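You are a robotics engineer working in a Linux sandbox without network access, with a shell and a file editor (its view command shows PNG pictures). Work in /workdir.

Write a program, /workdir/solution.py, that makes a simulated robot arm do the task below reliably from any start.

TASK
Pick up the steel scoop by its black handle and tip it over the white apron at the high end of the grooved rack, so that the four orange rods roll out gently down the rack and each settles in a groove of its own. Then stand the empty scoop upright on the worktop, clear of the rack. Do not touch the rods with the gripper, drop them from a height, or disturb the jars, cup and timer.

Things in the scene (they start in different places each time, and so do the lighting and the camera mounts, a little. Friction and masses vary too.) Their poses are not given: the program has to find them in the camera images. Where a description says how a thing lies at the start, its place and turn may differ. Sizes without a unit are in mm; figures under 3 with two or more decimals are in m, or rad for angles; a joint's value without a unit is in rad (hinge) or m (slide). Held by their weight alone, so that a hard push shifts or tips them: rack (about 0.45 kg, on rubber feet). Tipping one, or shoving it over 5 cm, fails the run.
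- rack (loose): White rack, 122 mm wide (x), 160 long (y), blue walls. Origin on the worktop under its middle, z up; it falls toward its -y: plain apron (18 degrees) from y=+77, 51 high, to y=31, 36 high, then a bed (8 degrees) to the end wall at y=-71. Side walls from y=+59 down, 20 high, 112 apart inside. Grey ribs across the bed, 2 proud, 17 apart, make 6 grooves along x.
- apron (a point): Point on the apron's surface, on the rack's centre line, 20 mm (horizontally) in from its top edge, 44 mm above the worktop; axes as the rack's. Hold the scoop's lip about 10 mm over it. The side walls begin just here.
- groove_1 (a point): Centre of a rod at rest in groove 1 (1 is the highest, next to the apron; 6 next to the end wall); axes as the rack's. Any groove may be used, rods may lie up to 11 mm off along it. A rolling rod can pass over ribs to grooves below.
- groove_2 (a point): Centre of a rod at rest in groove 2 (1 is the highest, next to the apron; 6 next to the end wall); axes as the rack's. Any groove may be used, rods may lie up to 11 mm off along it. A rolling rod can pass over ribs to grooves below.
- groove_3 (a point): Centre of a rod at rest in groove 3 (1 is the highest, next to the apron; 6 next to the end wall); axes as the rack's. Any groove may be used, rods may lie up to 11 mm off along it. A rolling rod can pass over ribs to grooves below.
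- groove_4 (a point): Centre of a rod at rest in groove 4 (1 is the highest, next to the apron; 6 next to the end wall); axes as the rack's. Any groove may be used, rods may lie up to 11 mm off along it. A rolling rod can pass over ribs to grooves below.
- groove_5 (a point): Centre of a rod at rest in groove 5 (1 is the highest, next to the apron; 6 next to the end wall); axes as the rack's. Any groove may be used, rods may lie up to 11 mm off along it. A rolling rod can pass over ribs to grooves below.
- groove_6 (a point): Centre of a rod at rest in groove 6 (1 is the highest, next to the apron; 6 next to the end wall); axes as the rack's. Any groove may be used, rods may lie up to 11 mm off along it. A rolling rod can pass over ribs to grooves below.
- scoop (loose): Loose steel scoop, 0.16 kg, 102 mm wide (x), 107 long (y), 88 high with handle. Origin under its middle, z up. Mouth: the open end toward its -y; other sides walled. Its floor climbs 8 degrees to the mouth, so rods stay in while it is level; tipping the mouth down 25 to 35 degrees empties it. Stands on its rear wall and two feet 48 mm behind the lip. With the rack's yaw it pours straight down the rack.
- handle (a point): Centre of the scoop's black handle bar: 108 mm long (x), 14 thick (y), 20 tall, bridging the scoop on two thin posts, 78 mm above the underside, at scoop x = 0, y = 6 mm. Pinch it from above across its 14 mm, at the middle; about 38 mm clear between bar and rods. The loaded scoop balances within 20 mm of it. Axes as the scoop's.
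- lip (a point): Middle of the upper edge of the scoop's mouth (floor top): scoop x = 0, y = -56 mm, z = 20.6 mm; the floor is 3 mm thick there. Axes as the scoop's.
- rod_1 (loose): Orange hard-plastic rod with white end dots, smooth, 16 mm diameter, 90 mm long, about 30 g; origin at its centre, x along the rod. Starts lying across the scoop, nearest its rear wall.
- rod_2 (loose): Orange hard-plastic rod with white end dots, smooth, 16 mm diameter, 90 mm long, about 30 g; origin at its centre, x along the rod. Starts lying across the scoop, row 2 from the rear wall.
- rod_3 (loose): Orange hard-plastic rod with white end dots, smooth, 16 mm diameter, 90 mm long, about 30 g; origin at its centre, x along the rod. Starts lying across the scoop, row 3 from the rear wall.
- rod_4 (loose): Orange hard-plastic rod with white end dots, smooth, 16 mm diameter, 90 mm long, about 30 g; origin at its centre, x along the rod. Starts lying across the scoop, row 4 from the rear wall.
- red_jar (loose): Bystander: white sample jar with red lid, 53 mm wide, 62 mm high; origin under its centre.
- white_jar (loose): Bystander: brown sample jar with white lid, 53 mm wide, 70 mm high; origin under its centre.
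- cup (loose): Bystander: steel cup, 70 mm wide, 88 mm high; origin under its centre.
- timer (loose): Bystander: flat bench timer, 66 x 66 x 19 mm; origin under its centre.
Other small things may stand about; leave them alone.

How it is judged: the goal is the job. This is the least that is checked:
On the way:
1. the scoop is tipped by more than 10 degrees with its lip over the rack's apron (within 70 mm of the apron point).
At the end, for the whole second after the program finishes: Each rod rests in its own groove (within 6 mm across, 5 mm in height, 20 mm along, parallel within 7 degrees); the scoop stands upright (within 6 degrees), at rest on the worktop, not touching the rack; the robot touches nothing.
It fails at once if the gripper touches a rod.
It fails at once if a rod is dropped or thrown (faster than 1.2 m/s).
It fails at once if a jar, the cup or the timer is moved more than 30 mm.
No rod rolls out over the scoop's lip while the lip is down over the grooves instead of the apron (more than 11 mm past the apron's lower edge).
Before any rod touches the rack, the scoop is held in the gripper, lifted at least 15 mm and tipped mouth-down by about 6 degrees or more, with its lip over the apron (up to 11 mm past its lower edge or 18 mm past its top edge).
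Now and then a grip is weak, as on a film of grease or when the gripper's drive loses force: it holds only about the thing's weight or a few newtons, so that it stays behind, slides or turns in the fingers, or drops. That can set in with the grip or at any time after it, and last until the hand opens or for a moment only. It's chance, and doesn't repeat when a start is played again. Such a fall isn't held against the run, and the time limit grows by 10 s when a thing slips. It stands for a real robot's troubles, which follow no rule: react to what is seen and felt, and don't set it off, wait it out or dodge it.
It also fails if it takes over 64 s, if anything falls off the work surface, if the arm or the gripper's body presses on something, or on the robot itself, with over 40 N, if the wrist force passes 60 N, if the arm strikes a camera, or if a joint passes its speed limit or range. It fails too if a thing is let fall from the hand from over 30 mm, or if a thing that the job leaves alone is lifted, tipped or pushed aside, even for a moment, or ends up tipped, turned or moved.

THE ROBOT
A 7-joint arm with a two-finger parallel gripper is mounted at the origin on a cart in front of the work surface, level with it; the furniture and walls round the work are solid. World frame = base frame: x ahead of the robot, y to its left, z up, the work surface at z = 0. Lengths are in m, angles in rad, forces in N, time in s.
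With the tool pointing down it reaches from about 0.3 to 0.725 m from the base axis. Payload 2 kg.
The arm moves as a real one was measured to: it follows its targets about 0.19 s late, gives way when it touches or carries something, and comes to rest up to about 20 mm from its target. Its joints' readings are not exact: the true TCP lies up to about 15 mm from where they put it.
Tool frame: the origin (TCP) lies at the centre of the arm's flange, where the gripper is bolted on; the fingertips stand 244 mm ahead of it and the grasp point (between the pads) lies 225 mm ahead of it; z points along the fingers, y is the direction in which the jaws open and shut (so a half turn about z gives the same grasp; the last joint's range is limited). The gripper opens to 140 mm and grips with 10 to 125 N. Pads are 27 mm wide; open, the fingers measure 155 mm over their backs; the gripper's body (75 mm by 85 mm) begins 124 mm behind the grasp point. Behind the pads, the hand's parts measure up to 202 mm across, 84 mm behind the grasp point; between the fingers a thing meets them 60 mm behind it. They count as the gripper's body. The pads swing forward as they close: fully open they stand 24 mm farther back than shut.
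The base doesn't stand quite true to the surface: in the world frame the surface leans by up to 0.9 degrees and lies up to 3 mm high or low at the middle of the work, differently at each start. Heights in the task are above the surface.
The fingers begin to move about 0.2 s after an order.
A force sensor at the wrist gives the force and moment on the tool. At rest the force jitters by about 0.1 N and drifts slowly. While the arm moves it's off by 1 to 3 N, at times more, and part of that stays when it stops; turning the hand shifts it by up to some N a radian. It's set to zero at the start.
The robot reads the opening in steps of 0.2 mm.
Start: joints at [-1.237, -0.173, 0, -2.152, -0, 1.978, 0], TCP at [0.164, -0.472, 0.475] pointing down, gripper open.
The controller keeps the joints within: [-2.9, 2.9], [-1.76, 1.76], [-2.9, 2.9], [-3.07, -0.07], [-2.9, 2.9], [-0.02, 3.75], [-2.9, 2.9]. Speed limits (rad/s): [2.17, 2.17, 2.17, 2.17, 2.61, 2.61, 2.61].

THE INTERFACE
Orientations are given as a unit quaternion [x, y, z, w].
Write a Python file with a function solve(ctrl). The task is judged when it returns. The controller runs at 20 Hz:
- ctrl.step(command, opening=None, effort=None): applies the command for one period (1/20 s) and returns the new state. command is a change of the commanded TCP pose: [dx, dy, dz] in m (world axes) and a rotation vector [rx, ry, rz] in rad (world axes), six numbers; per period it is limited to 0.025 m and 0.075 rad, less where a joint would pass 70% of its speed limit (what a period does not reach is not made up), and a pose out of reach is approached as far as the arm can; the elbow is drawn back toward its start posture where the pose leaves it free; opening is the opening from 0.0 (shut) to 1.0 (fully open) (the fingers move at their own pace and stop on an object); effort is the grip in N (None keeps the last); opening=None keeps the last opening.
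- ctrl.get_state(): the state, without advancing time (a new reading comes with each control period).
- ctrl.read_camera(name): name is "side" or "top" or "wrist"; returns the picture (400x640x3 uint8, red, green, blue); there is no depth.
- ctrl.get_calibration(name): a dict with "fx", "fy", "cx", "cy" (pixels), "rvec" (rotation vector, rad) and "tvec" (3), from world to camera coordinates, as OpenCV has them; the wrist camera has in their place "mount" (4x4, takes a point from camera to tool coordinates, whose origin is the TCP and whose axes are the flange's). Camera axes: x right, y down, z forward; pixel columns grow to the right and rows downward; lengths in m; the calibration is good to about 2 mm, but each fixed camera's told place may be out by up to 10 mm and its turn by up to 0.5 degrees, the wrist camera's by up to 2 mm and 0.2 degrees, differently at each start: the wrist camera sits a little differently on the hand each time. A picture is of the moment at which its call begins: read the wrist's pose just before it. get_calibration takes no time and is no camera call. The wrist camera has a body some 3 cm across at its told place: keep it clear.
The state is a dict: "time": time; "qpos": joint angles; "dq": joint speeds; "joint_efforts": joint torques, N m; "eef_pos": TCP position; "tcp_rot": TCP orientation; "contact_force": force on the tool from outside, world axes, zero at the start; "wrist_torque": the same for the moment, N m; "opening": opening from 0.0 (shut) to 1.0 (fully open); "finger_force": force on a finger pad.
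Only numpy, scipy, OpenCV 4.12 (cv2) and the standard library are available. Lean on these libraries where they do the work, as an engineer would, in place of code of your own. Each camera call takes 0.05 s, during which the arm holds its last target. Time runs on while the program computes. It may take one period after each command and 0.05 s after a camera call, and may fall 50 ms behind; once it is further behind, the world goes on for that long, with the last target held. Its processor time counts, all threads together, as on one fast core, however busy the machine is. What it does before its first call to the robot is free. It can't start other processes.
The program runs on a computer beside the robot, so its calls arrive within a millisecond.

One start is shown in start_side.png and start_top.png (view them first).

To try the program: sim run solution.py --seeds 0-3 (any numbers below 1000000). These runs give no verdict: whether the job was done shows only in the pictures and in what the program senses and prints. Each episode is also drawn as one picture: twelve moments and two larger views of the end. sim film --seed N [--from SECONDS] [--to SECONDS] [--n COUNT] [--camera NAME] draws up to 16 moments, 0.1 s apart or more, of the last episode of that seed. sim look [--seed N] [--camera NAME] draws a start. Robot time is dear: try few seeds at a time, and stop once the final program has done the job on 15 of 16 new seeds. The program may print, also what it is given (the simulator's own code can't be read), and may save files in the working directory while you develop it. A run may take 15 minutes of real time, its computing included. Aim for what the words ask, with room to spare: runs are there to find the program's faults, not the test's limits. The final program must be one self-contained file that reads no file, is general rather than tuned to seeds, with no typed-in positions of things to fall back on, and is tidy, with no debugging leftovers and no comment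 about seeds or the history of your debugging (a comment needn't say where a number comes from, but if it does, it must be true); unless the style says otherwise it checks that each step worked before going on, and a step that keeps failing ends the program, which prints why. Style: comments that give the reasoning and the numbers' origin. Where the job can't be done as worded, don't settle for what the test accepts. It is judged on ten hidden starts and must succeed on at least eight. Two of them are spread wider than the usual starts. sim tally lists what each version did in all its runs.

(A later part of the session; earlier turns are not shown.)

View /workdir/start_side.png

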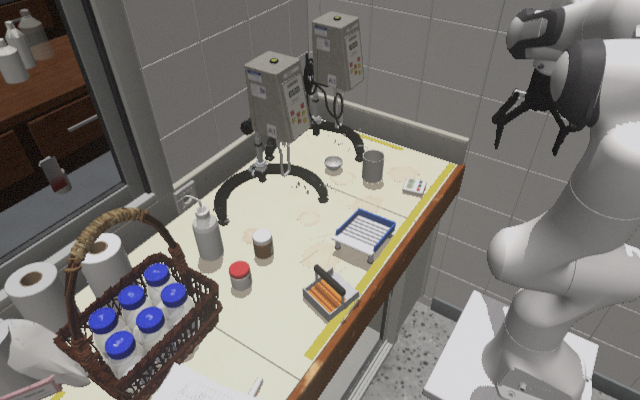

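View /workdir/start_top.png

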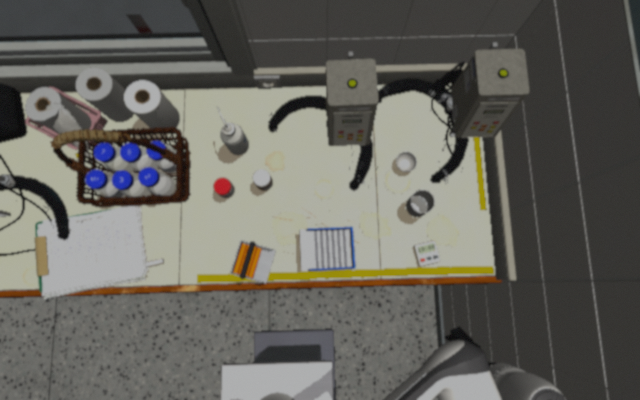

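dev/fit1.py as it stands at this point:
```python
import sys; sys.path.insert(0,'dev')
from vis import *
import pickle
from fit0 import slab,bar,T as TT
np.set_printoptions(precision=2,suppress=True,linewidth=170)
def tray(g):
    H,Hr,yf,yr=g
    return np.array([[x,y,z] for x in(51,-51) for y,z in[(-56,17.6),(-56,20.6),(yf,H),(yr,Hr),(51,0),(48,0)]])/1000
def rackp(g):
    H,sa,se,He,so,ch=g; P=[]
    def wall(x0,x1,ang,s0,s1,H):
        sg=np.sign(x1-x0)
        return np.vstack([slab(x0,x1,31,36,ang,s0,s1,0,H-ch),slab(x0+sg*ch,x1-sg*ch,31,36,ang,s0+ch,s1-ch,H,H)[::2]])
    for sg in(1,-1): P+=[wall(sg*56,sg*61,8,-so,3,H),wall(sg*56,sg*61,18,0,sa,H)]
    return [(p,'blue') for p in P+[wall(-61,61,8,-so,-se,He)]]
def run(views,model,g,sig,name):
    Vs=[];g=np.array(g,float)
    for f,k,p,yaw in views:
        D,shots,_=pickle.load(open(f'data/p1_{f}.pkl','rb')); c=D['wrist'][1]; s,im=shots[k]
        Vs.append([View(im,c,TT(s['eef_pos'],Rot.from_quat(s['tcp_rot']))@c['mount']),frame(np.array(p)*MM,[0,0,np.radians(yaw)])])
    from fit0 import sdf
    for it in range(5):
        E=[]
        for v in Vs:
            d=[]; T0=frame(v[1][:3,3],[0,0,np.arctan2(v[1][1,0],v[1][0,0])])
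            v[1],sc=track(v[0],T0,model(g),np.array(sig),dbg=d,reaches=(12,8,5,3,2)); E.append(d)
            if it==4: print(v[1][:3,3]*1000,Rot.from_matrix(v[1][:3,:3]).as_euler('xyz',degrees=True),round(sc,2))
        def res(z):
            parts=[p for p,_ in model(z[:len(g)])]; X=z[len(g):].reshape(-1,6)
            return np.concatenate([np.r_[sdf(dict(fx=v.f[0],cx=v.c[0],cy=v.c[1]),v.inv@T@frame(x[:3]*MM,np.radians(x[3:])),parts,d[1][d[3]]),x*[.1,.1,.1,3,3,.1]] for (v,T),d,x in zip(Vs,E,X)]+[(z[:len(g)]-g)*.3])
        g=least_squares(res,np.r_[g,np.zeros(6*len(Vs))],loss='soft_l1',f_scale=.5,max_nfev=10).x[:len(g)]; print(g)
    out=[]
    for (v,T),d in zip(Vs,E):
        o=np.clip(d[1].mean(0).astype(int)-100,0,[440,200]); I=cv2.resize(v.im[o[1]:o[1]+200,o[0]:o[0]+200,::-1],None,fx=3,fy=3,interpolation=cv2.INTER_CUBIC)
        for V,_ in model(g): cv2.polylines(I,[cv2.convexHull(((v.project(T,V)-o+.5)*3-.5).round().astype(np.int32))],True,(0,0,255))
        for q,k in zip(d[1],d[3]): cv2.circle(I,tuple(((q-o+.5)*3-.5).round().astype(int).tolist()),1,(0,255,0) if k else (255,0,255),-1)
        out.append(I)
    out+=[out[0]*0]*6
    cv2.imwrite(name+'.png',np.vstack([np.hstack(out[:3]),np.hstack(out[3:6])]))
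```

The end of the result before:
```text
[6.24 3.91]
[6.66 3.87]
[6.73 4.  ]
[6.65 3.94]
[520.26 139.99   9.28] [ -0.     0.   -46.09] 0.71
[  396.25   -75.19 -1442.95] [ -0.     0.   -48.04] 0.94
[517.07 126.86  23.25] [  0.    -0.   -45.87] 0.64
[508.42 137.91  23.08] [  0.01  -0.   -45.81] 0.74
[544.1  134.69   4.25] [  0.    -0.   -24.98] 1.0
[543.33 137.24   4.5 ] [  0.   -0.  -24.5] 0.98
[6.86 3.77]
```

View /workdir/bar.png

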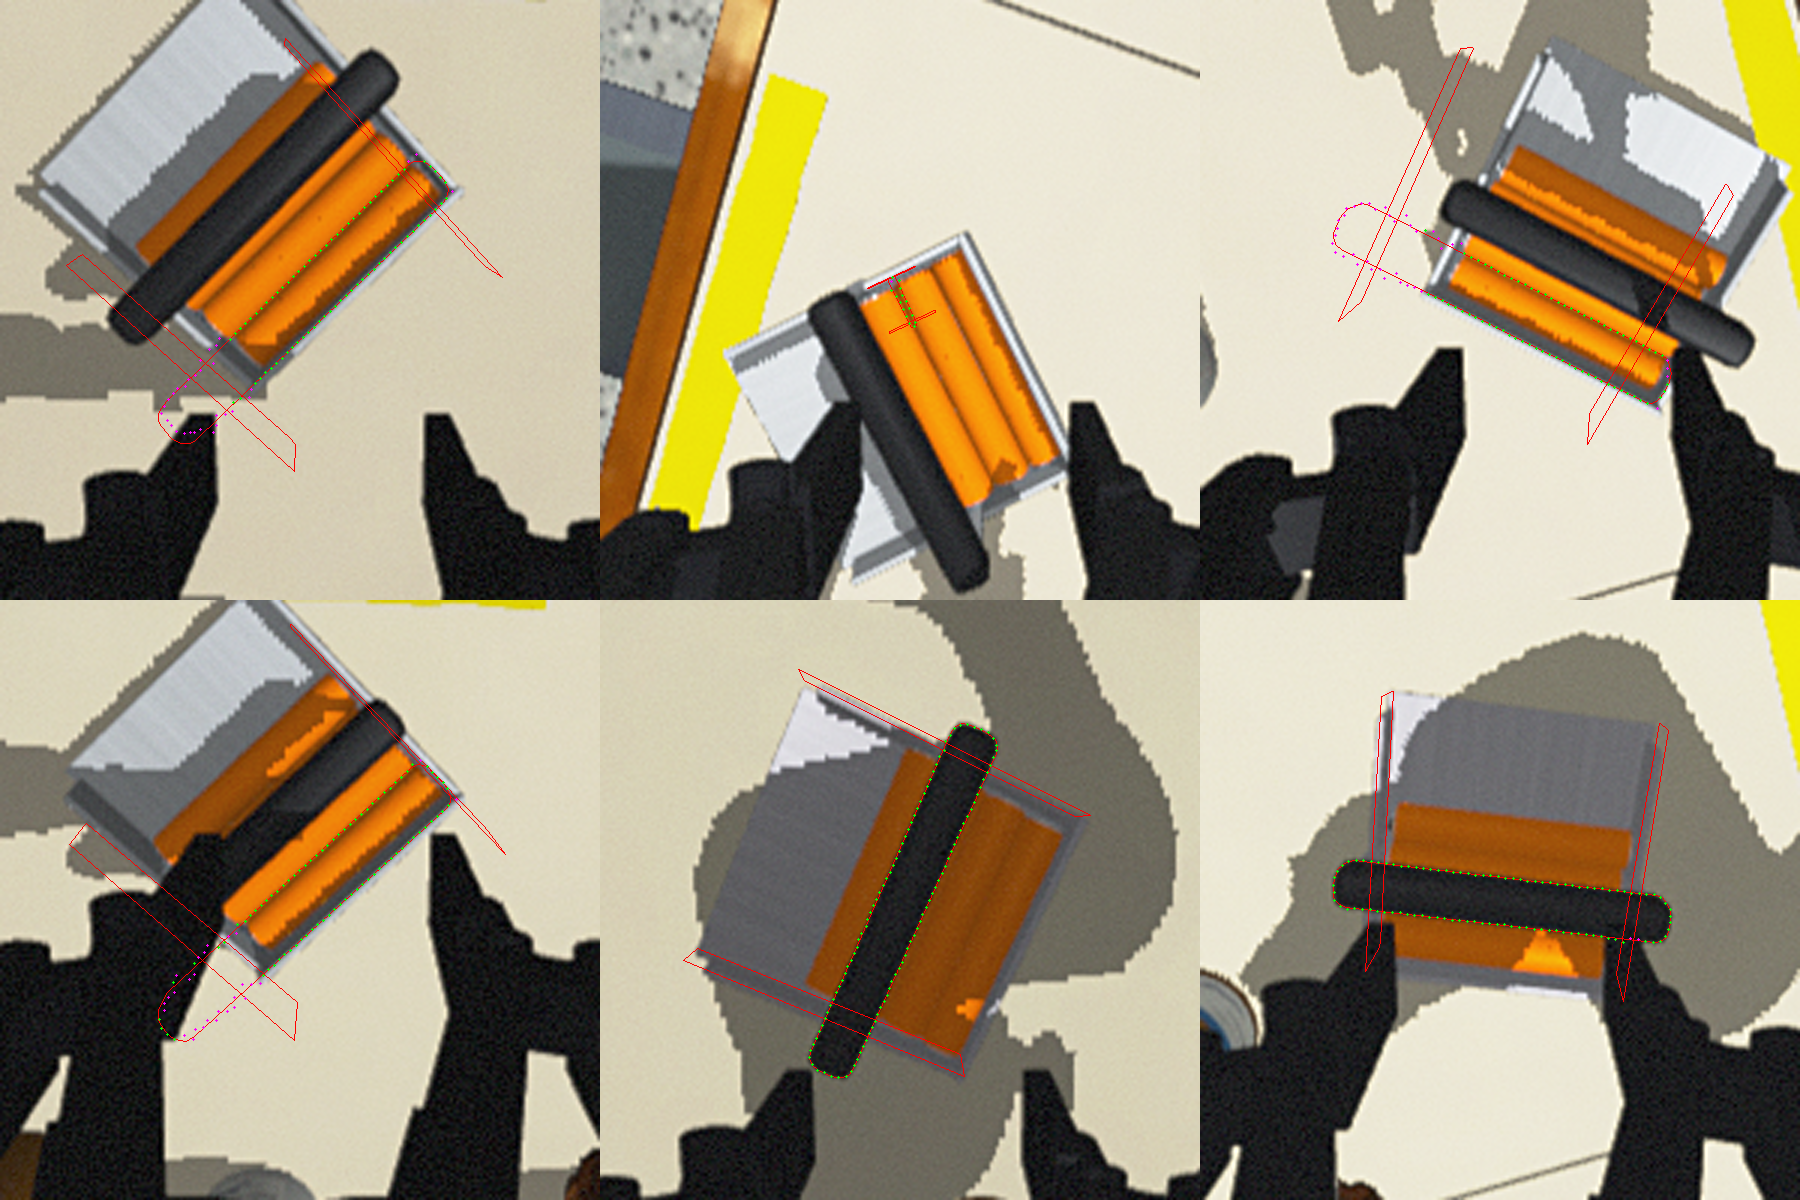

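```bash
cd /workdir; cat > dev/base.py <<'E'
import cv2
import numpy as np
from scipy.optimize import least_squares
from scipy.spatial.transform import Rotation as Rot
cv2.setNumThreads(1)
MM = 1e-3; DEG=np.pi/180
def frame(p=(0,0,0), rotvec=(0,0,0)):
    T = np.eye(4); T[:3,:3] = cv2.Rodrigues(np.array(rotvec, float))[0]; T[:3,3] = p; return T
inv=np.linalg.inv
def apply(T, P): return np.asarray(P) @ T[:3,:3].T + T[:3,3]
def turn(A,B): return Rot.from_matrix(B[:3,:3]@A[:3,:3].T).as_rotvec()
def yaw(T): return np.arctan2(T[1,0],T[0,0])
def level(T): return frame(T[:3,3],(0,0,yaw(T)))
def slab(xs,ang,ss,hs):
    c,s=np.cos(ang*DEG),np.sin(ang*DEG)
    return np.array([[x,31+a*c-h*s,36+a*s+h*c] for x in xs for a in ss for h in hs])*MM
def bar():
    V=[]; r,re=6.5,4
    for e in np.linspace(0,np.pi/2,3):
      for sx in(1,-1):
        for a in np.arange(16)*np.pi/8+np.pi/16:
            k=re*(1-np.cos(e))
            V.append([sx*(54-re+re*np.sin(e)),6+np.sign(np.cos(a))*(7-r)+(r-k)*np.cos(a),78+np.sign(np.sin(a))*(10-r)+(r-k)*np.sin(a)])
    return np.array(V)*MM
BAR=[(bar(),'dark')]
RACK=[(slab(xs,*a,(0,17)),'blue') for xs in((56.3,60.7),(-56.3,-60.7)) for a in((8,(-108,2)),(18,(0,28)))]+[(slab((-60.7,60.7),8,(-108,-103),(0,19)),'blue')]
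class View:
    def __init__(s, im, cal, cam):
        s.im=im; s.f=np.array([cal['fx'],cal['fy']]); s.c=np.array([cal['cx'],cal['cy']]); s.cam=cam; s.inv=inv(cam)
        f=im.astype(np.float32); r,g,b=cv2.split(f)
        s.ch=dict(dark=-np.sqrt(cv2.max(cv2.max(r,g),b)+10)/8, blue=np.clip((b-r)/(b+r+20)-.1,0,.4)*2.5, rgb=np.sqrt(f+10)/8,
           orange=cv2.inRange(cv2.cvtColor(im,cv2.COLOR_RGB2HSV),(8,160,70),(21,255,255)).astype(np.float32)/255)
    def project(s,T,P):
        X=apply(s.inv@T,P); return X[:,:2]/X[:,2:]*s.f+s.c
    def plan(s,ch,T,half,cell):
        nx,ny=(2*np.array(half)/cell).astype(int)+1
        px=np.float32([[0,0],[nx,0],[nx,ny],[0,ny]])
        H=cv2.getPerspectiveTransform(px,np.float32(s.project(T,np.c_[px*cell-half,np.zeros(4)])))
        return cv2.warpPerspective(s.ch[ch],H,(nx,ny),flags=cv2.INTER_LINEAR|cv2.WARP_INVERSE_MAP)
def scan(view,ch,centre,half,cell,boxes,yaws):
    P=view.plan(ch,frame(centre),half,cell)
    n=int(max(np.hypot(max(abs(b[0]),abs(b[1])),max(abs(b[2]),abs(b[3]))) for b in boxes)*MM/cell)+1
    X,Y=np.meshgrid(*[np.arange(-n,n+1)*cell/MM]*2); out=[]
    for a in yaws:
        x,y=X*np.cos(a)+Y*np.sin(a),Y*np.cos(a)-X*np.sin(a); K=np.zeros(X.shape,np.float32)
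        for x0,x1,y0,y1,w in boxes:
            m=(x>=x0)&(x<=x1)&(y>=y0)&(y<=y1); K+=m*np.float32(w/m.sum())
        _,sc,_,uv=cv2.minMaxLoc(cv2.filter2D(P,-1,K))
        out.append((sc,frame(np.r_[centre[:2]+np.array(uv)*cell-half,centre[2]],(0,0,a))))
    return sorted(out,key=lambda o:-o[0])
E
sed -n '/^def outline/,$p' dev/vis.py >> dev/base.py
cat >> dev/base.py <<'E'
U=[(54,63,-76,56,.35),(-63,-54,-76,56,.35),(-63,63,-78,-69,.3),(-45,45,-55,70,-1),(-60,60,66,80,-.3)]
BARB=[(-52,52,-6,6,1),(-52,52,10,16,-.35),(-52,52,-16,-10,-.35),(58,66,-6,6,-.15),(-66,-58,-6,6,-.15)]
def survey(v):
    c=np.array([.52,0,.045]); half=(.24,.6)
    sk,K=scan(v,'blue',c,half,.004,U,np.arange(0,360,8)*DEG)[0]
    ss,S=scan(v,'orange',c-[0,0,.02],half,.004,[(-35,35,-35,35,1),(-70,70,-70,70,-1)],[0])[0]
    K[2,3]=S[2,3]=0
    return K,S,sk,ss
def find_rack(v,K):
    sk,K=scan(v,'blue',K[:3,3]+[0,0,.047],(.13,.13),.002,U,yaw(K)+np.arange(-12,13,3)*DEG)[0]
    K[2,3]-=.047
    return track(v,K,RACK,np.array([30,30,30,.5,.5,20]))
def find_scoop(v,S):
    c=scan(v,'dark',S[:3,3]+[0,0,.08],(.09,.09),.002,BARB,np.arange(-90,90,5)*DEG)
    B=c[0][1]; o=v.plan('orange',B@frame((0,0,-.055)),(.05,.05),.002)
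    if o[:25].sum()>o[26:].sum(): B=B@frame(rotvec=(0,0,np.pi))
    return track(v,B@frame((0,-.006,-.08)),BAR,np.array([30,30,30,.3,.3,20]))
class Arm:
    def __init__(s,ctrl):
        s.ctrl=ctrl; s.state=ctrl.get_state(); s.cal=ctrl.get_calibration('wrist')
        s.ref=s.pose(); s.cmd=s.ref.copy(); s.bias=np.zeros(6); s.past=[s.ref]*5
    def pose(s): return frame(s.state['eef_pos'],Rot.from_quat(s.state['tcp_rot']).as_rotvec())
    def step(s,ref=None,gain=.12,**kw):
        if ref is not None: s.ref=ref
        s.past=s.past[1:]+[s.ref]; T=s.pose(); w=s.past[0]
        s.bias+=gain*np.clip(np.r_[w[:3,3]-T[:3,3],turn(T,w)],-np.repeat([.006,.02],3),np.repeat([.006,.02],3))
        c=frame(rotvec=s.bias[3:])@s.ref; c[:3,3]=s.ref[:3,3]+s.bias[:3]
        s.state=s.ctrl.step(np.r_[c[:3,3]-s.cmd[:3,3],turn(s.cmd,c)],**kw); s.cmd=c
    def move(s,goal,secs,pivot=np.eye(4),cb=None,gain=.08,**kw):
        A=s.ref@pivot; dp=goal[:3,3]-A[:3,3]; dr=turn(A,goal)
        for u in np.linspace(0,1,int(secs*20)+1)[1:]:
            w=(1-np.cos(np.pi*u))/2; T=frame(rotvec=dr*w)@A; T[:3,3]=A[:3,3]+dp*w
            s.step(T@inv(pivot),gain,**kw)
            if cb: cb()
    def hold(s,secs,**kw):
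        for _ in range(int(secs*20)): s.step(**kw)
    def err(s,pivot):
        A,B=s.ref@pivot,s.pose()@pivot; return np.r_[(B[:3,3]-A[:3,3])/MM,turn(A,B)/DEG]
    def look(s):
        s.state=s.ctrl.get_state(); T=s.pose()
        return View(s.ctrl.read_camera('wrist'),s.cal,T@s.cal['mount'])
def fixed(ctrl,name):
    c=ctrl.get_calibration(name); return View(ctrl.read_camera(name),c,inv(frame(c['tvec'],c['rvec'])))
def six(T): return np.r_[T[:3,3]/MM,Rot.from_matrix(T[:3,:3]).as_euler('xyz',degrees=True)].round(1)
DOWN=frame(rotvec=(np.pi,0,0))
def up(T,h): return frame((0,0,h))@T
E
cat > dev/n1.py <<'E'
def solve(ctrl):
    np.set_printoptions(precision=1,suppress=True,linewidth=160)
    K,S,a,b=survey(fixed(ctrl,'top')); print('top',six(K),six(S),a*100,b*100)
    arm=Arm(ctrl)
    arm.move(K@frame((.04,.03,.39))@DOWN,2.2,gain=0); arm.hold(.5,gain=0)
    K,sc=find_rack(arm.look(),K); print('rack',six(K),sc)
    arm.move(S@frame((.03,0,.41))@DOWN,1.6,gain=0); arm.hold(.5,gain=0)
    S,sc=find_scoop(arm.look(),S); print('scoop',six(S),sc)
    if sc<.8: return
    G=frame((0,.006,.078+.221))@DOWN; tip=frame((0,0,.225)); sg=np.array([30,30,30,.3,.3,20])
    arm.move(up(level(S)@G,.045),1.3,opening=.42); arm.hold(.7); print(arm.err(tip))
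    S,sc=track(arm.look(),level(S),BAR,sg); print('scoop',six(S),sc)
    arm.move(level(S)@G,.9); arm.hold(.8); print(arm.err(tip))
    S,sc=track(arm.look(),level(S),BAR,sg); print('scoop',six(S),sc,six(inv(arm.pose())@S))
    S=level(S); H0=inv(arm.pose())@S
    arm.hold(1.2,opening=0,effort=80,gain=0); print(arm.state)
    H=inv(G); H[0,3]=H0[0,3]; H[2,3]=H0[2,3]; grip=arm.pose()
    arm.look()
    arm.move(up(arm.ref,.04),1); arm.hold(.4); print(arm.state); arm.look()
    L=H@frame((0,-.056,.0206))
    lip=lambda y,z,t:level(K)@frame((0,y*MM,z*MM),(t*DEG,0,0))
    arm.move(lip(95,66,0),2,L); arm.hold(.8); print(arm.err(L))
    K,sc=track(arm.look(),level(K),RACK,np.array([30,30,30,.5,.5,20])); print('rack',six(K),sc)
    arm.move(lip(60,61,4),1.2,L); arm.hold(1); print(arm.err(L))
    K2,sc=track(arm.look(),level(K),RACK,np.array([30,30,30,.5,.5,20])); print('rack',six(K2),sc)
    def cb():
        if len(ctrl.log)%2==0: arm.look(); print(round(arm.state['time'],2),six(inv(level(K))@arm.pose()@L),arm.state['contact_force'])
    arm.move(lip(59,56,30),TIP,L,cb=cb)
    for _ in range(6): arm.hold(.15); arm.look()
    K2,sc=track(arm.look(),level(K),RACK,np.array([30,30,30,.5,.5,20])); print('rack',six(K2),sc)
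    arm.move(lip(95,66,0),1.5,L); arm.hold(.3); arm.look()
    arm.move(up(grip,.03),2); arm.hold(.3)
    A=arm.ref
    for k in range(40):
        arm.step(up(A,-k*.001),.05)
        if k>20: print(six(inv(grip)@arm.pose())[:3],arm.state['contact_force'])
    arm.hold(1,opening=.5,gain=0); arm.move(up(arm.ref,.1),1); arm.hold(.4); arm.look()
E
cat > dev/rec.py <<'E'

import pickle,os
_solve=solve
class Rec:
    def __init__(s,c): s.c=c; s.log=[]; s.shots=[]
    def step(s,cmd,opening=None,effort=None):
        r=s.c.step(cmd,opening,effort); s.log.append((r,np.array(cmd),opening)); return r
    def get_state(s): return s.c.get_state()
    def get_calibration(s,n): return s.c.get_calibration(n)
    def read_camera(s,n):
        st=s.c.get_state(); im=s.c.read_camera(n); s.shots.append((n,st,im)); return im
def solve(ctrl):
    r=Rec(ctrl); cal={n:ctrl.get_calibration(n) for n in('top','side','wrist')}
    try: _solve(r)
    finally:
        tag='%s_%d'%(TAG,abs(cal['top']['tvec'][0])*1e6%1e5); print('saved',tag)
        pickle.dump((cal,r.log,r.shots),open(f'data/{tag}.pkl','wb'))
E
cat > dev/t.py <<'E'
exec(open('dev/base.py').read())
import pickle,time
for f in(5003,5380):
    D,shots,_=pickle.load(open(f'data/p1_{f}.pkl','rb')); im,c=D['top'];t=time.time()
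    K,S,a,b=survey(View(im,c,inv(frame(c['tvec'],c['rvec'])))); print(six(K),six(S),a,b,time.time()-t)
    c=D['wrist'][1]
    for k,(s,im) in enumerate(shots):
        t=time.time();v=View(im,c,frame(s['eef_pos'],Rot.from_quat(s['tcp_rot']).as_rotvec())@c['mount'])
        T,sc=find_rack(v,K) if k<4 else find_scoop(v,S); print(k,six(T),round(sc,2),round(time.time()-t,3))
E
python3 dev/t.py
```

```text
[744. 600.   0.   0.   0.  88.] [496. 144.   0.   0.   0.   0.] 0.5112107992172241 0.43300551176071167 0.9075438976287842
0 [614. 470.   0.   0.   0.  76.] 0.0 0.155
1 [ 6.151e+02  4.678e+02  6.000e-01  0.000e+00 -0.000e+00  8.760e+01] 0.08 0.152
2 [614. 470.   0.   0.   0.  76.] 0.0 0.085
3 [613.2 471.4   2.1  -0.   -0.   75.1] 0.17 0.13
4 [492.3 124.2   5.4   0.   -0.  -45.8] 0.94 0.225
5 [ 4.918e+02  1.262e+02 -1.000e-01 -0.000e+00 -0.000e+00 -4.590e+01] 0.76 0.254
6 [490.8 126.3   7.   -0.   -0.  -45.9] 1.0 0.204
7 [488.9 122.6   9.9   0.    0.  -46.3] 0.94 0.222
8 [488.6 130.    5.3   0.    0.  -45.8] 0.97 0.22
[760. 500.   0.   0.   0.   0.] [540. 148.   0.   0.   0.   0.] 0.5392592549324036 0.4113343358039856 0.6123056411743164
0 [630. 370.   0.   0.   0. -12.] 0.0 0.118
1 [630. 370.   0.   0.   0. -12.] 0.0 0.133
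2 [630. 370.   0.   0.   0. -12.] 0.0 0.126
3 [635.9 368.8   1.   -0.    0.  -15.5] 0.16 0.227
4 [545.4 132.7   4.7   0.   -0.  -24.8] 1.0 0.224
5 [544.2 134.3   5.8   0.   -0.  -24.8] 1.0 0.237
6 [544.1 134.7   4.5   0.   -0.  -25. ] 1.0 0.224
7 [542.2 132.6   5.9   0.    0.  -25.4] 0.93 0.243
8 [548.3 148.1   4.9  -0.    0.  155.5] 0.98 0.233
```

```bash
cd /workdir; python3 - <<'E'
s=open('dev/base.py').read()
s=s.replace("c=np.array([.52,0,.045]); half=(.24,.6)","c=np.array([.52,0,.045]); half=(.22,.52)\n    b=v.ch['blue']; v.ch['blue']=b*(1-cv2.dilate(cv2.erode((b>.3).astype(np.uint8),np.ones((7,7))),np.ones((21,21)))).astype(np.float32)")
s=s.replace("o[:25].sum()>o[26:].sum()","o[4:14].sum()>o[-14:-4].sum()").replace("np.arange(0,360,8)","np.arange(0,360,10)")
open('dev/base.py','w').write(s)
E
python3 dev/t.py
```

```text
[ 480. -216.    0.    0.    0.  -20.] [496. 144.   0.   0.   0.   0.] 0.17705580592155457 0.43300551176071167 1.0645716190338135
0 [ 4.832e+02 -2.316e+02  2.200e+00 -1.000e-01 -2.800e+00 -1.760e+01] 0.99 0.224
1 [ 4.832e+02 -2.294e+02  3.100e+00 -1.000e-01 -2.000e+00 -1.740e+01] 0.98 0.529
2 [ 482.4 -227.2    6.1    0.    -0.5  -17.5] 0.96 0.123
3 [ 4.802e+02 -2.245e+02  5.600e+00 -1.000e-01 -1.100e+00 -1.730e+01] 0.96 0.283
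4 [492.3 124.2   5.4   0.   -0.  -45.8] 0.94 0.206
5 [ 4.918e+02  1.262e+02 -1.000e-01 -0.000e+00 -0.000e+00 -4.590e+01] 0.76 0.217
6 [490.8 126.3   7.   -0.   -0.  -45.9] 1.0 0.21
7 [488.9 122.6   9.9   0.    0.  -46.3] 0.94 0.23
8 [488.6 130.    5.3   0.    0.  -45.8] 0.97 0.297
[ 556. -284.    0.    0.    0.    0.] [540. 148.   0.   0.   0.   0.] 0.17748449742794037 0.4113343358039856 0.4360980987548828
0 [ 5.650e+02 -2.911e+02  2.800e+00 -1.000e-01 -3.400e+00  2.100e+00] 0.97 0.165
1 [ 5.648e+02 -2.893e+02  3.000e+00 -1.000e-01 -2.800e+00  2.300e+00] 0.96 0.15
2 [ 563.8 -288.2    6.2   -0.9   -1.1    2.4] 0.95 0.146
3 [ 562.8 -286.3    6.2   -1.3   -1.5    2.3] 0.98 0.149
4 [545.4 132.7   4.7   0.   -0.  -24.8] 1.0 0.252
5 [544.2 134.3   5.8   0.   -0.  -24.8] 1.0 0.245
6 [544.1 134.7   4.5   0.   -0.  -25. ] 1.0 0.237
7 [542.2 132.6   5.9   0.    0.  -25.4] 0.93 0.212
8 [543.3 137.2   4.8   0.   -0.  -24.5] 0.98 0.226
```

```bash
cd /workdir; (cat dev/base.py dev/n1.py; echo "TIP=1.5;TAG='n1'"; cat dev/rec.py) > dev/run.py; sim run dev/run.py --seeds 2-3
```

```text
seed 2: ran (30.7 s, 0.75 s of it while the program computed)
  peaks (forces smoothed over 0.04 s; joint_speed as a share of its limit): {'wrist_N': 7.06, 'joint_speed': 0.37}
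  printed:
    top [ 480. -216.    0.    0.    0.  -20.] [496. 144.   0.   0.   0.   0.] 17.610253393650055 43.579983711242676
    rack [ 481.6 -230.     6.     0.    -0.1  -17.6] 0.935251798561151
    scoop [491.8 124.8   5.4   0.   -0.  -46. ] 1.0
    [ 0.9  0.5 -0.6 -0.   0.  -1. ]
    scoop [489.8 122.9   7.7   0.    0.  -46. ] 0.9905660377358491
    [-1.7 -1.  -1.1 -0.2 -0.2 -0.2]
    scoop [489.3 124.    7.9   0.    0.  -45.8] 1.0 [ -0.9   3.8 297.7 179.9  -0.3  -0.3]
    {'time': 10.6, 'qpos': array([ 0.2,  0.1,  0.1, -2.3, -0. ,  2.4,  1.1]), 'dq': array([ 0.,  0., -0., -0., -0.,  0., -0.]), 'joint_efforts': array([  0.3, -30.6,  -0.7,  22.2,   0.1,   2.9,  -0.5]), 'eef_pos': array([0.5, 0.1, 0.3]), 'tcp_rot': array([ 0.9, -0.4,  0. , -0. ]), 'contact_force': array([-1.4, -0.2,  1.8]), 'wrist_torque': array([ 0.1,  0.3, -0. ]), 'finger_force': 78.84361334767163, 'opening': 0.08142857142857142}
    {'time': 12.05, 'qpos': array([ 0.2,  0. ,  0. , -2.3, -0. ,  2.3,  1.1]), 'dq': array([ 0., -0., -0.,  0.,  0., -0., -0.]), 'joint_efforts': array([  0.3, -33.8,  -0.8,  24. ,   1.2,   2. ,  -0.5]), 'eef_pos': array([0.5, 0.1, 0.3]), 'tcp_rot': array([ 0.9, -0.4,  0. ,  0. ]), 'contact_force': array([ 0.6, -0.1, -2.9]), 'wrist_torque': array([ 0. , -0.1,  0. ]), 'finger_force': 78.29074925277382, 'opening': 0.08142857142857142}
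    [ 1.8 -0.3 -0.4  0.1  0.   0.9]
    rack [ 483.  -228.2    5.4    0.    -1.6  -17.3] 0.8782051282051282
    [-2.4  1.6  0.3  0.3  0.4  0.1]
    rack [ 482.6 -228.9    5.2    1.1   -1.6  -17.3] 0.9233128834355828
    17.4 [-3.2 60.6 61.9  4.2  0.5  0.1] [-0.2  0.5 -3.2]
    17.55 [-3.3 60.6 61.8  4.3  0.5  0. ] [-0.   0.5 -3.3]
    17.7 [-3.1 61.2 61.4  4.9  0.4 -0. ] [ 0.2  0.3 -3.3]
    17.85 [-2.2 61.6 60.8  6.1  0.3 -0. ] [-0.1  0.4 -2.7]
    18.0 [-0.6 61.7 60.1  7.7  0.  -0. ] [ 0.1  0.4 -2.8]
    18.15 [ 1.8 61.5 59.6  9.6 -0.4 -0. ] [ 0.2  0.6 -3. ]
    18.3 [ 3.9 60.3 59.2 11.7 -0.9 -0.1] [ 0.2  0.6 -2.6]
    18.45 [ 2.1 58.6 58.2 14.1 -0.9 -0.2] [ 0.2  0.5 -2.8]
    18.6 [-1.5 57.6 57.4 16.7 -0.7 -0.2] [-0.2 -0.1 -3.1]
    18.75 [-5.2 57.3 57.6 19.2 -0.6 -0.2] [-0.   0.5 -2.8]
    18.9 [-7.6 57.7 59.7 21.8 -0.6 -0.2] [-0.1  0.5 -2.7]
    19.05 [-8.1 58.  61.7 24.1 -0.6 -0.2] [-0.6  0.1 -1.8]
    19.2 [-7.3 57.7 62.3 26.  -0.6 -0.2] [-0.3  0.1 -1.3]
    19.35 [-6.6 57.2 61.1 27.5 -0.4 -0.1] [-0.1 -0.1 -1.3]
    19.5 [-5.9 56.5 59.3 28.6 -0.3 -0.1] [ 0.2  0.2 -1.7]
    rack [ 477.9 -228.6    4.3   -0.    -0.5  -17.4] 0.8271028037383178
    [ -1.6   0.9 -13.8] [ 0.3  0.3 -1.2]
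    [ -1.5   0.8 -12.7] [ 0.3 -0.2 -1.2]
    [ -1.5   0.7 -11.6] [ 0.2 -0.1 -1.6]
    [ -1.4   0.6 -10.5] [-0.  -0.2 -1.4]
    [-1.3  0.5 -9.4] [-0.2 -0.3 -1.5]
    [-1.3  0.5 -8.3] [-0.2 -0.1 -1.7]
    [-1.3  0.4 -7.3] [-0.  -0.  -1.6]
    [-1.2  0.3 -6.2] [-0.3  0.1 -1.7]
    [-1.2  0.3 -5.1] [-0.  -0.2 -1.7]
    [-1.1  0.2 -4. ] [-0.1  0.1 -1.7]
    [-1.1  0.2 -3. ] [-0.1 -0.5 -1.9]
    [-1.1  0.1 -1.9] [-0.2 -0.3 -1.6]
    [-0.8  0.1 -1.3] [-1.2 -0.9  3. ]
    [-0.8  0.1 -1.3] [-1.5 -1.   3. ]
    [-0.9  0.1 -1.3] [-1.3 -1.2  3.3]
    [-0.9  0.1 -1.3] [-1.6 -0.9  3.2]
    [-0.9  0.1 -1.3] [-1.4 -1.3  3.8]
    [-0.9  0.1 -1.3] [-1.9 -1.3  4.5]
    [-0.8  0.2 -1.2] [-2.2 -1.3  5.3]
    saved n1_31855
seed 3: ran (30.62 s, 0.68 s of it while the program computed)
  peaks (forces smoothed over 0.04 s; joint_speed as a share of its limit): {'wrist_N': 5.35, 'joint_speed': 0.31}
  printed:
    top [ 556. -284.    0.    0.    0.    0.] [540. 148.   0.   0.   0.   0.] 17.747296392917633 41.23833775520325
    rack [ 563.  -289.7    6.2   -0.1   -0.2    2.1] 0.9395017793594306
    scoop [544.8 133.1   4.5   0.   -0.  -25. ] 1.0
    [ 0.5  0.3 -2.1 -0.  -0.1 -0.8]
    scoop [543.7 133.6   6.2   0.    0.  -25. ] 1.0
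    [-2.4 -0.9 -1.4 -0.1 -0.1 -0.2]
    scoop [543.  134.7   6.4   0.   -0.  -24.9] 0.9921259842519685 [   0.6    3.4  297.4 -179.9   -0.1   -0.3]
    {'time': 10.5333, 'qpos': array([ 0.2,  0.2,  0.1, -2.2, -0. ,  2.4,  0.7]), 'dq': array([ 0., -0., -0., -0.,  0., -0., -0.]), 'joint_efforts': array([  0.5, -36.4,  -0.1,  22.6,   1.2,   3. ,  -0.6]), 'eef_pos': array([0.5, 0.1, 0.3]), 'tcp_rot': array([ 1. , -0.2,  0. ,  0. ]), 'contact_force': array([-1.3,  0.1,  1.2]), 'wrist_torque': array([-0.1,  0.3, -0. ]), 'finger_force': 79.74254221890305, 'opening': 0.0798}
    {'time': 11.9833, 'qpos': array([ 0.2,  0.2,  0. , -2.1, -0. ,  2.3,  0.7]), 'dq': array([ 0., -0., -0., -0.,  0., -0., -0.]), 'joint_efforts': array([  0.6, -39.6,  -0.1,  24.5,   1.3,   2. ,  -0.5]), 'eef_pos': array([0.5, 0.1, 0.3]), 'tcp_rot': array([ 1. , -0.2,  0. ,  0. ]), 'contact_force': array([-0. ,  0.3, -3.7]), 'wrist_torque': array([-0. , -0.1, -0. ]), 'finger_force': 79.20915175111077, 'opening': 0.0798}
    [ 0.9  0.1 -0.6  0.1  0.   1.1]
    rack [ 564.9 -287.9    7.9   -0.1   -2.     2.6] 0.9488817891373802
    [ 1.5  0.6 -0.9  0.3  0.1 -0. ]
    rack [ 564.  -288.4    7.5    0.1   -1.7    2.4] 0.927710843373494
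    17.23 [ 1.5 60.5 60.   4.3  0.  -0. ] [-0.6  0.1 -3.1]
    17.38 [ 1.4 60.3 60.   4.3  0.  -0. ] [-1.   0.3 -3.2]
    17.53 [ 0.3 59.8 59.7  4.7  0.   0. ] [-0.7  0.1 -3.6]
    17.68 [-1.9 60.1 60.2  5.7  0.1  0. ] [-0.2  0.1 -3. ]
    17.83 [-3.7 60.1 61.8  7.3  0.1 -0. ] [-0.6  0.5 -3.1]
    17.98 [-4.7 59.8 62.7  9.3  0.1 -0.1] [-0.6 -0.2 -3.1]
    18.13 [-5.1 59.3 62.3 11.5  0.1 -0.1] [-0.4 -0.7 -2.7]
    18.28 [-5.1 58.9 61.1 14.   0.2 -0.1] [-0.1 -0.2 -3. ]
    18.43 [-4.8 58.7 59.9 16.6  0.3 -0.1] [-0.6 -0.2 -2.6]
    18.58 [-4.2 58.4 59.2 19.2  0.3 -0.1] [-0.5 -0.3 -3.1]
    18.73 [-3.6 58.1 58.6 21.8  0.4 -0.1] [-0.5  0.1 -2.4]
    18.88 [-2.6 57.6 58.7 24.   0.3 -0.1] [-0.5 -0.  -2. ]
    19.03 [-1.7 57.1 58.4 26.   0.3 -0. ] [-0.7 -0.5 -1.4]
    19.18 [-0.9 56.9 57.5 27.6  0.3 -0. ] [-0.9 -0.8 -1.8]
    19.33 [-0.1 56.7 56.4 28.7  0.3  0. ] [-0.7 -0.4 -1.5]
    rack [ 558.7 -290.1    3.8   -1.2   -0.7    2.3] 0.822429906542056
    [ -1.7  -0.3 -12.3] [-0.3 -0.1 -1.4]
    [ -1.6  -0.4 -11.3] [-0.2 -0.1 -1.7]
    [ -1.4  -0.5 -10.3] [-0.2 -0.1 -2.4]
    [-1.3 -0.6 -9.4] [-0.6 -0.1 -2. ]
    [-1.2 -0.7 -8.4] [-0.8  0.3 -2.4]
    [-1.  -0.8 -7.4] [-0.3  0.7 -1.8]
    [-0.9 -0.9 -6.5] [-0.1  0.4 -1.9]
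    [-0.8 -1.  -5.5] [-0.4  0.5 -1.9]
    [-0.6 -1.1 -4.5] [-0.4  0.3 -1.9]
    [-0.5 -1.2 -3.5] [-0.3  0.  -2. ]
    [-0.3 -1.2 -2.6] [-0.1 -0.1 -1.9]
    [-0.2 -1.3 -1.6] [-0.2  0.  -1.7]
    [ 0.1 -1.2 -1.1] [-1.   0.6  1.2]
    [ 0.2 -1.2 -1.1] [-1.   0.4  1.6]
    [ 0.1 -1.3 -1.1] [-1.3 -0.   2.1]
    [ 0.1 -1.3 -1.1] [-1.1  0.4  1.8]
    [ 0.  -1.4 -1.1] [-1.1  0.   2.2]
    [ 0.1 -1.5 -1.1] [-1.4 -0.2  2.9]
    [ 0.1 -1.5 -1. ] [-1.4 -0.   3.6]
    saved n1_47397
seed 2 drawn, picture: /workdir/pics/film_5_2.png
seed 3 drawn, picture: /workdir/pics/film_5_3.png
2 run
```

```bash
cd /workdir; cat > dev/mont.py <<'E'
import sys,pickle,cv2,numpy as np
cal,log,shots=pickle.load(open(f'data/{sys.argv[1]}.pkl','rb'))
t0,t1=float(sys.argv[2]),float(sys.argv[3]); n=int(sys.argv[4]) if len(sys.argv)>4 else 20
S=[s for s in shots if s[0]=='wrist' and t0<=s[1]['time']<=t1]
if len(S)>n: S=[S[int(round(i))] for i in np.linspace(0,len(S)-1,n)]
I=[]
for _,s,im in S:
    i=im[30:330,60:460,::-1].copy(); cv2.putText(i,'%.2f'%s['time'],(5,20),0,.7,(0,0,255),2); I.append(i)
I+=[I[0]*0]*(-len(I)%5)
cv2.imwrite('m.png',np.vstack([np.hstack(I[k:k+5]) for k in range(0,len(I),5)]))
E
python3 dev/mont.py n1_47397 0 40 30; cp m.png m2.png; python3 dev/mont.py n1_31855 0 40 30
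```

View /workdir/m.png

View /workdir/pics/film_5_3.png

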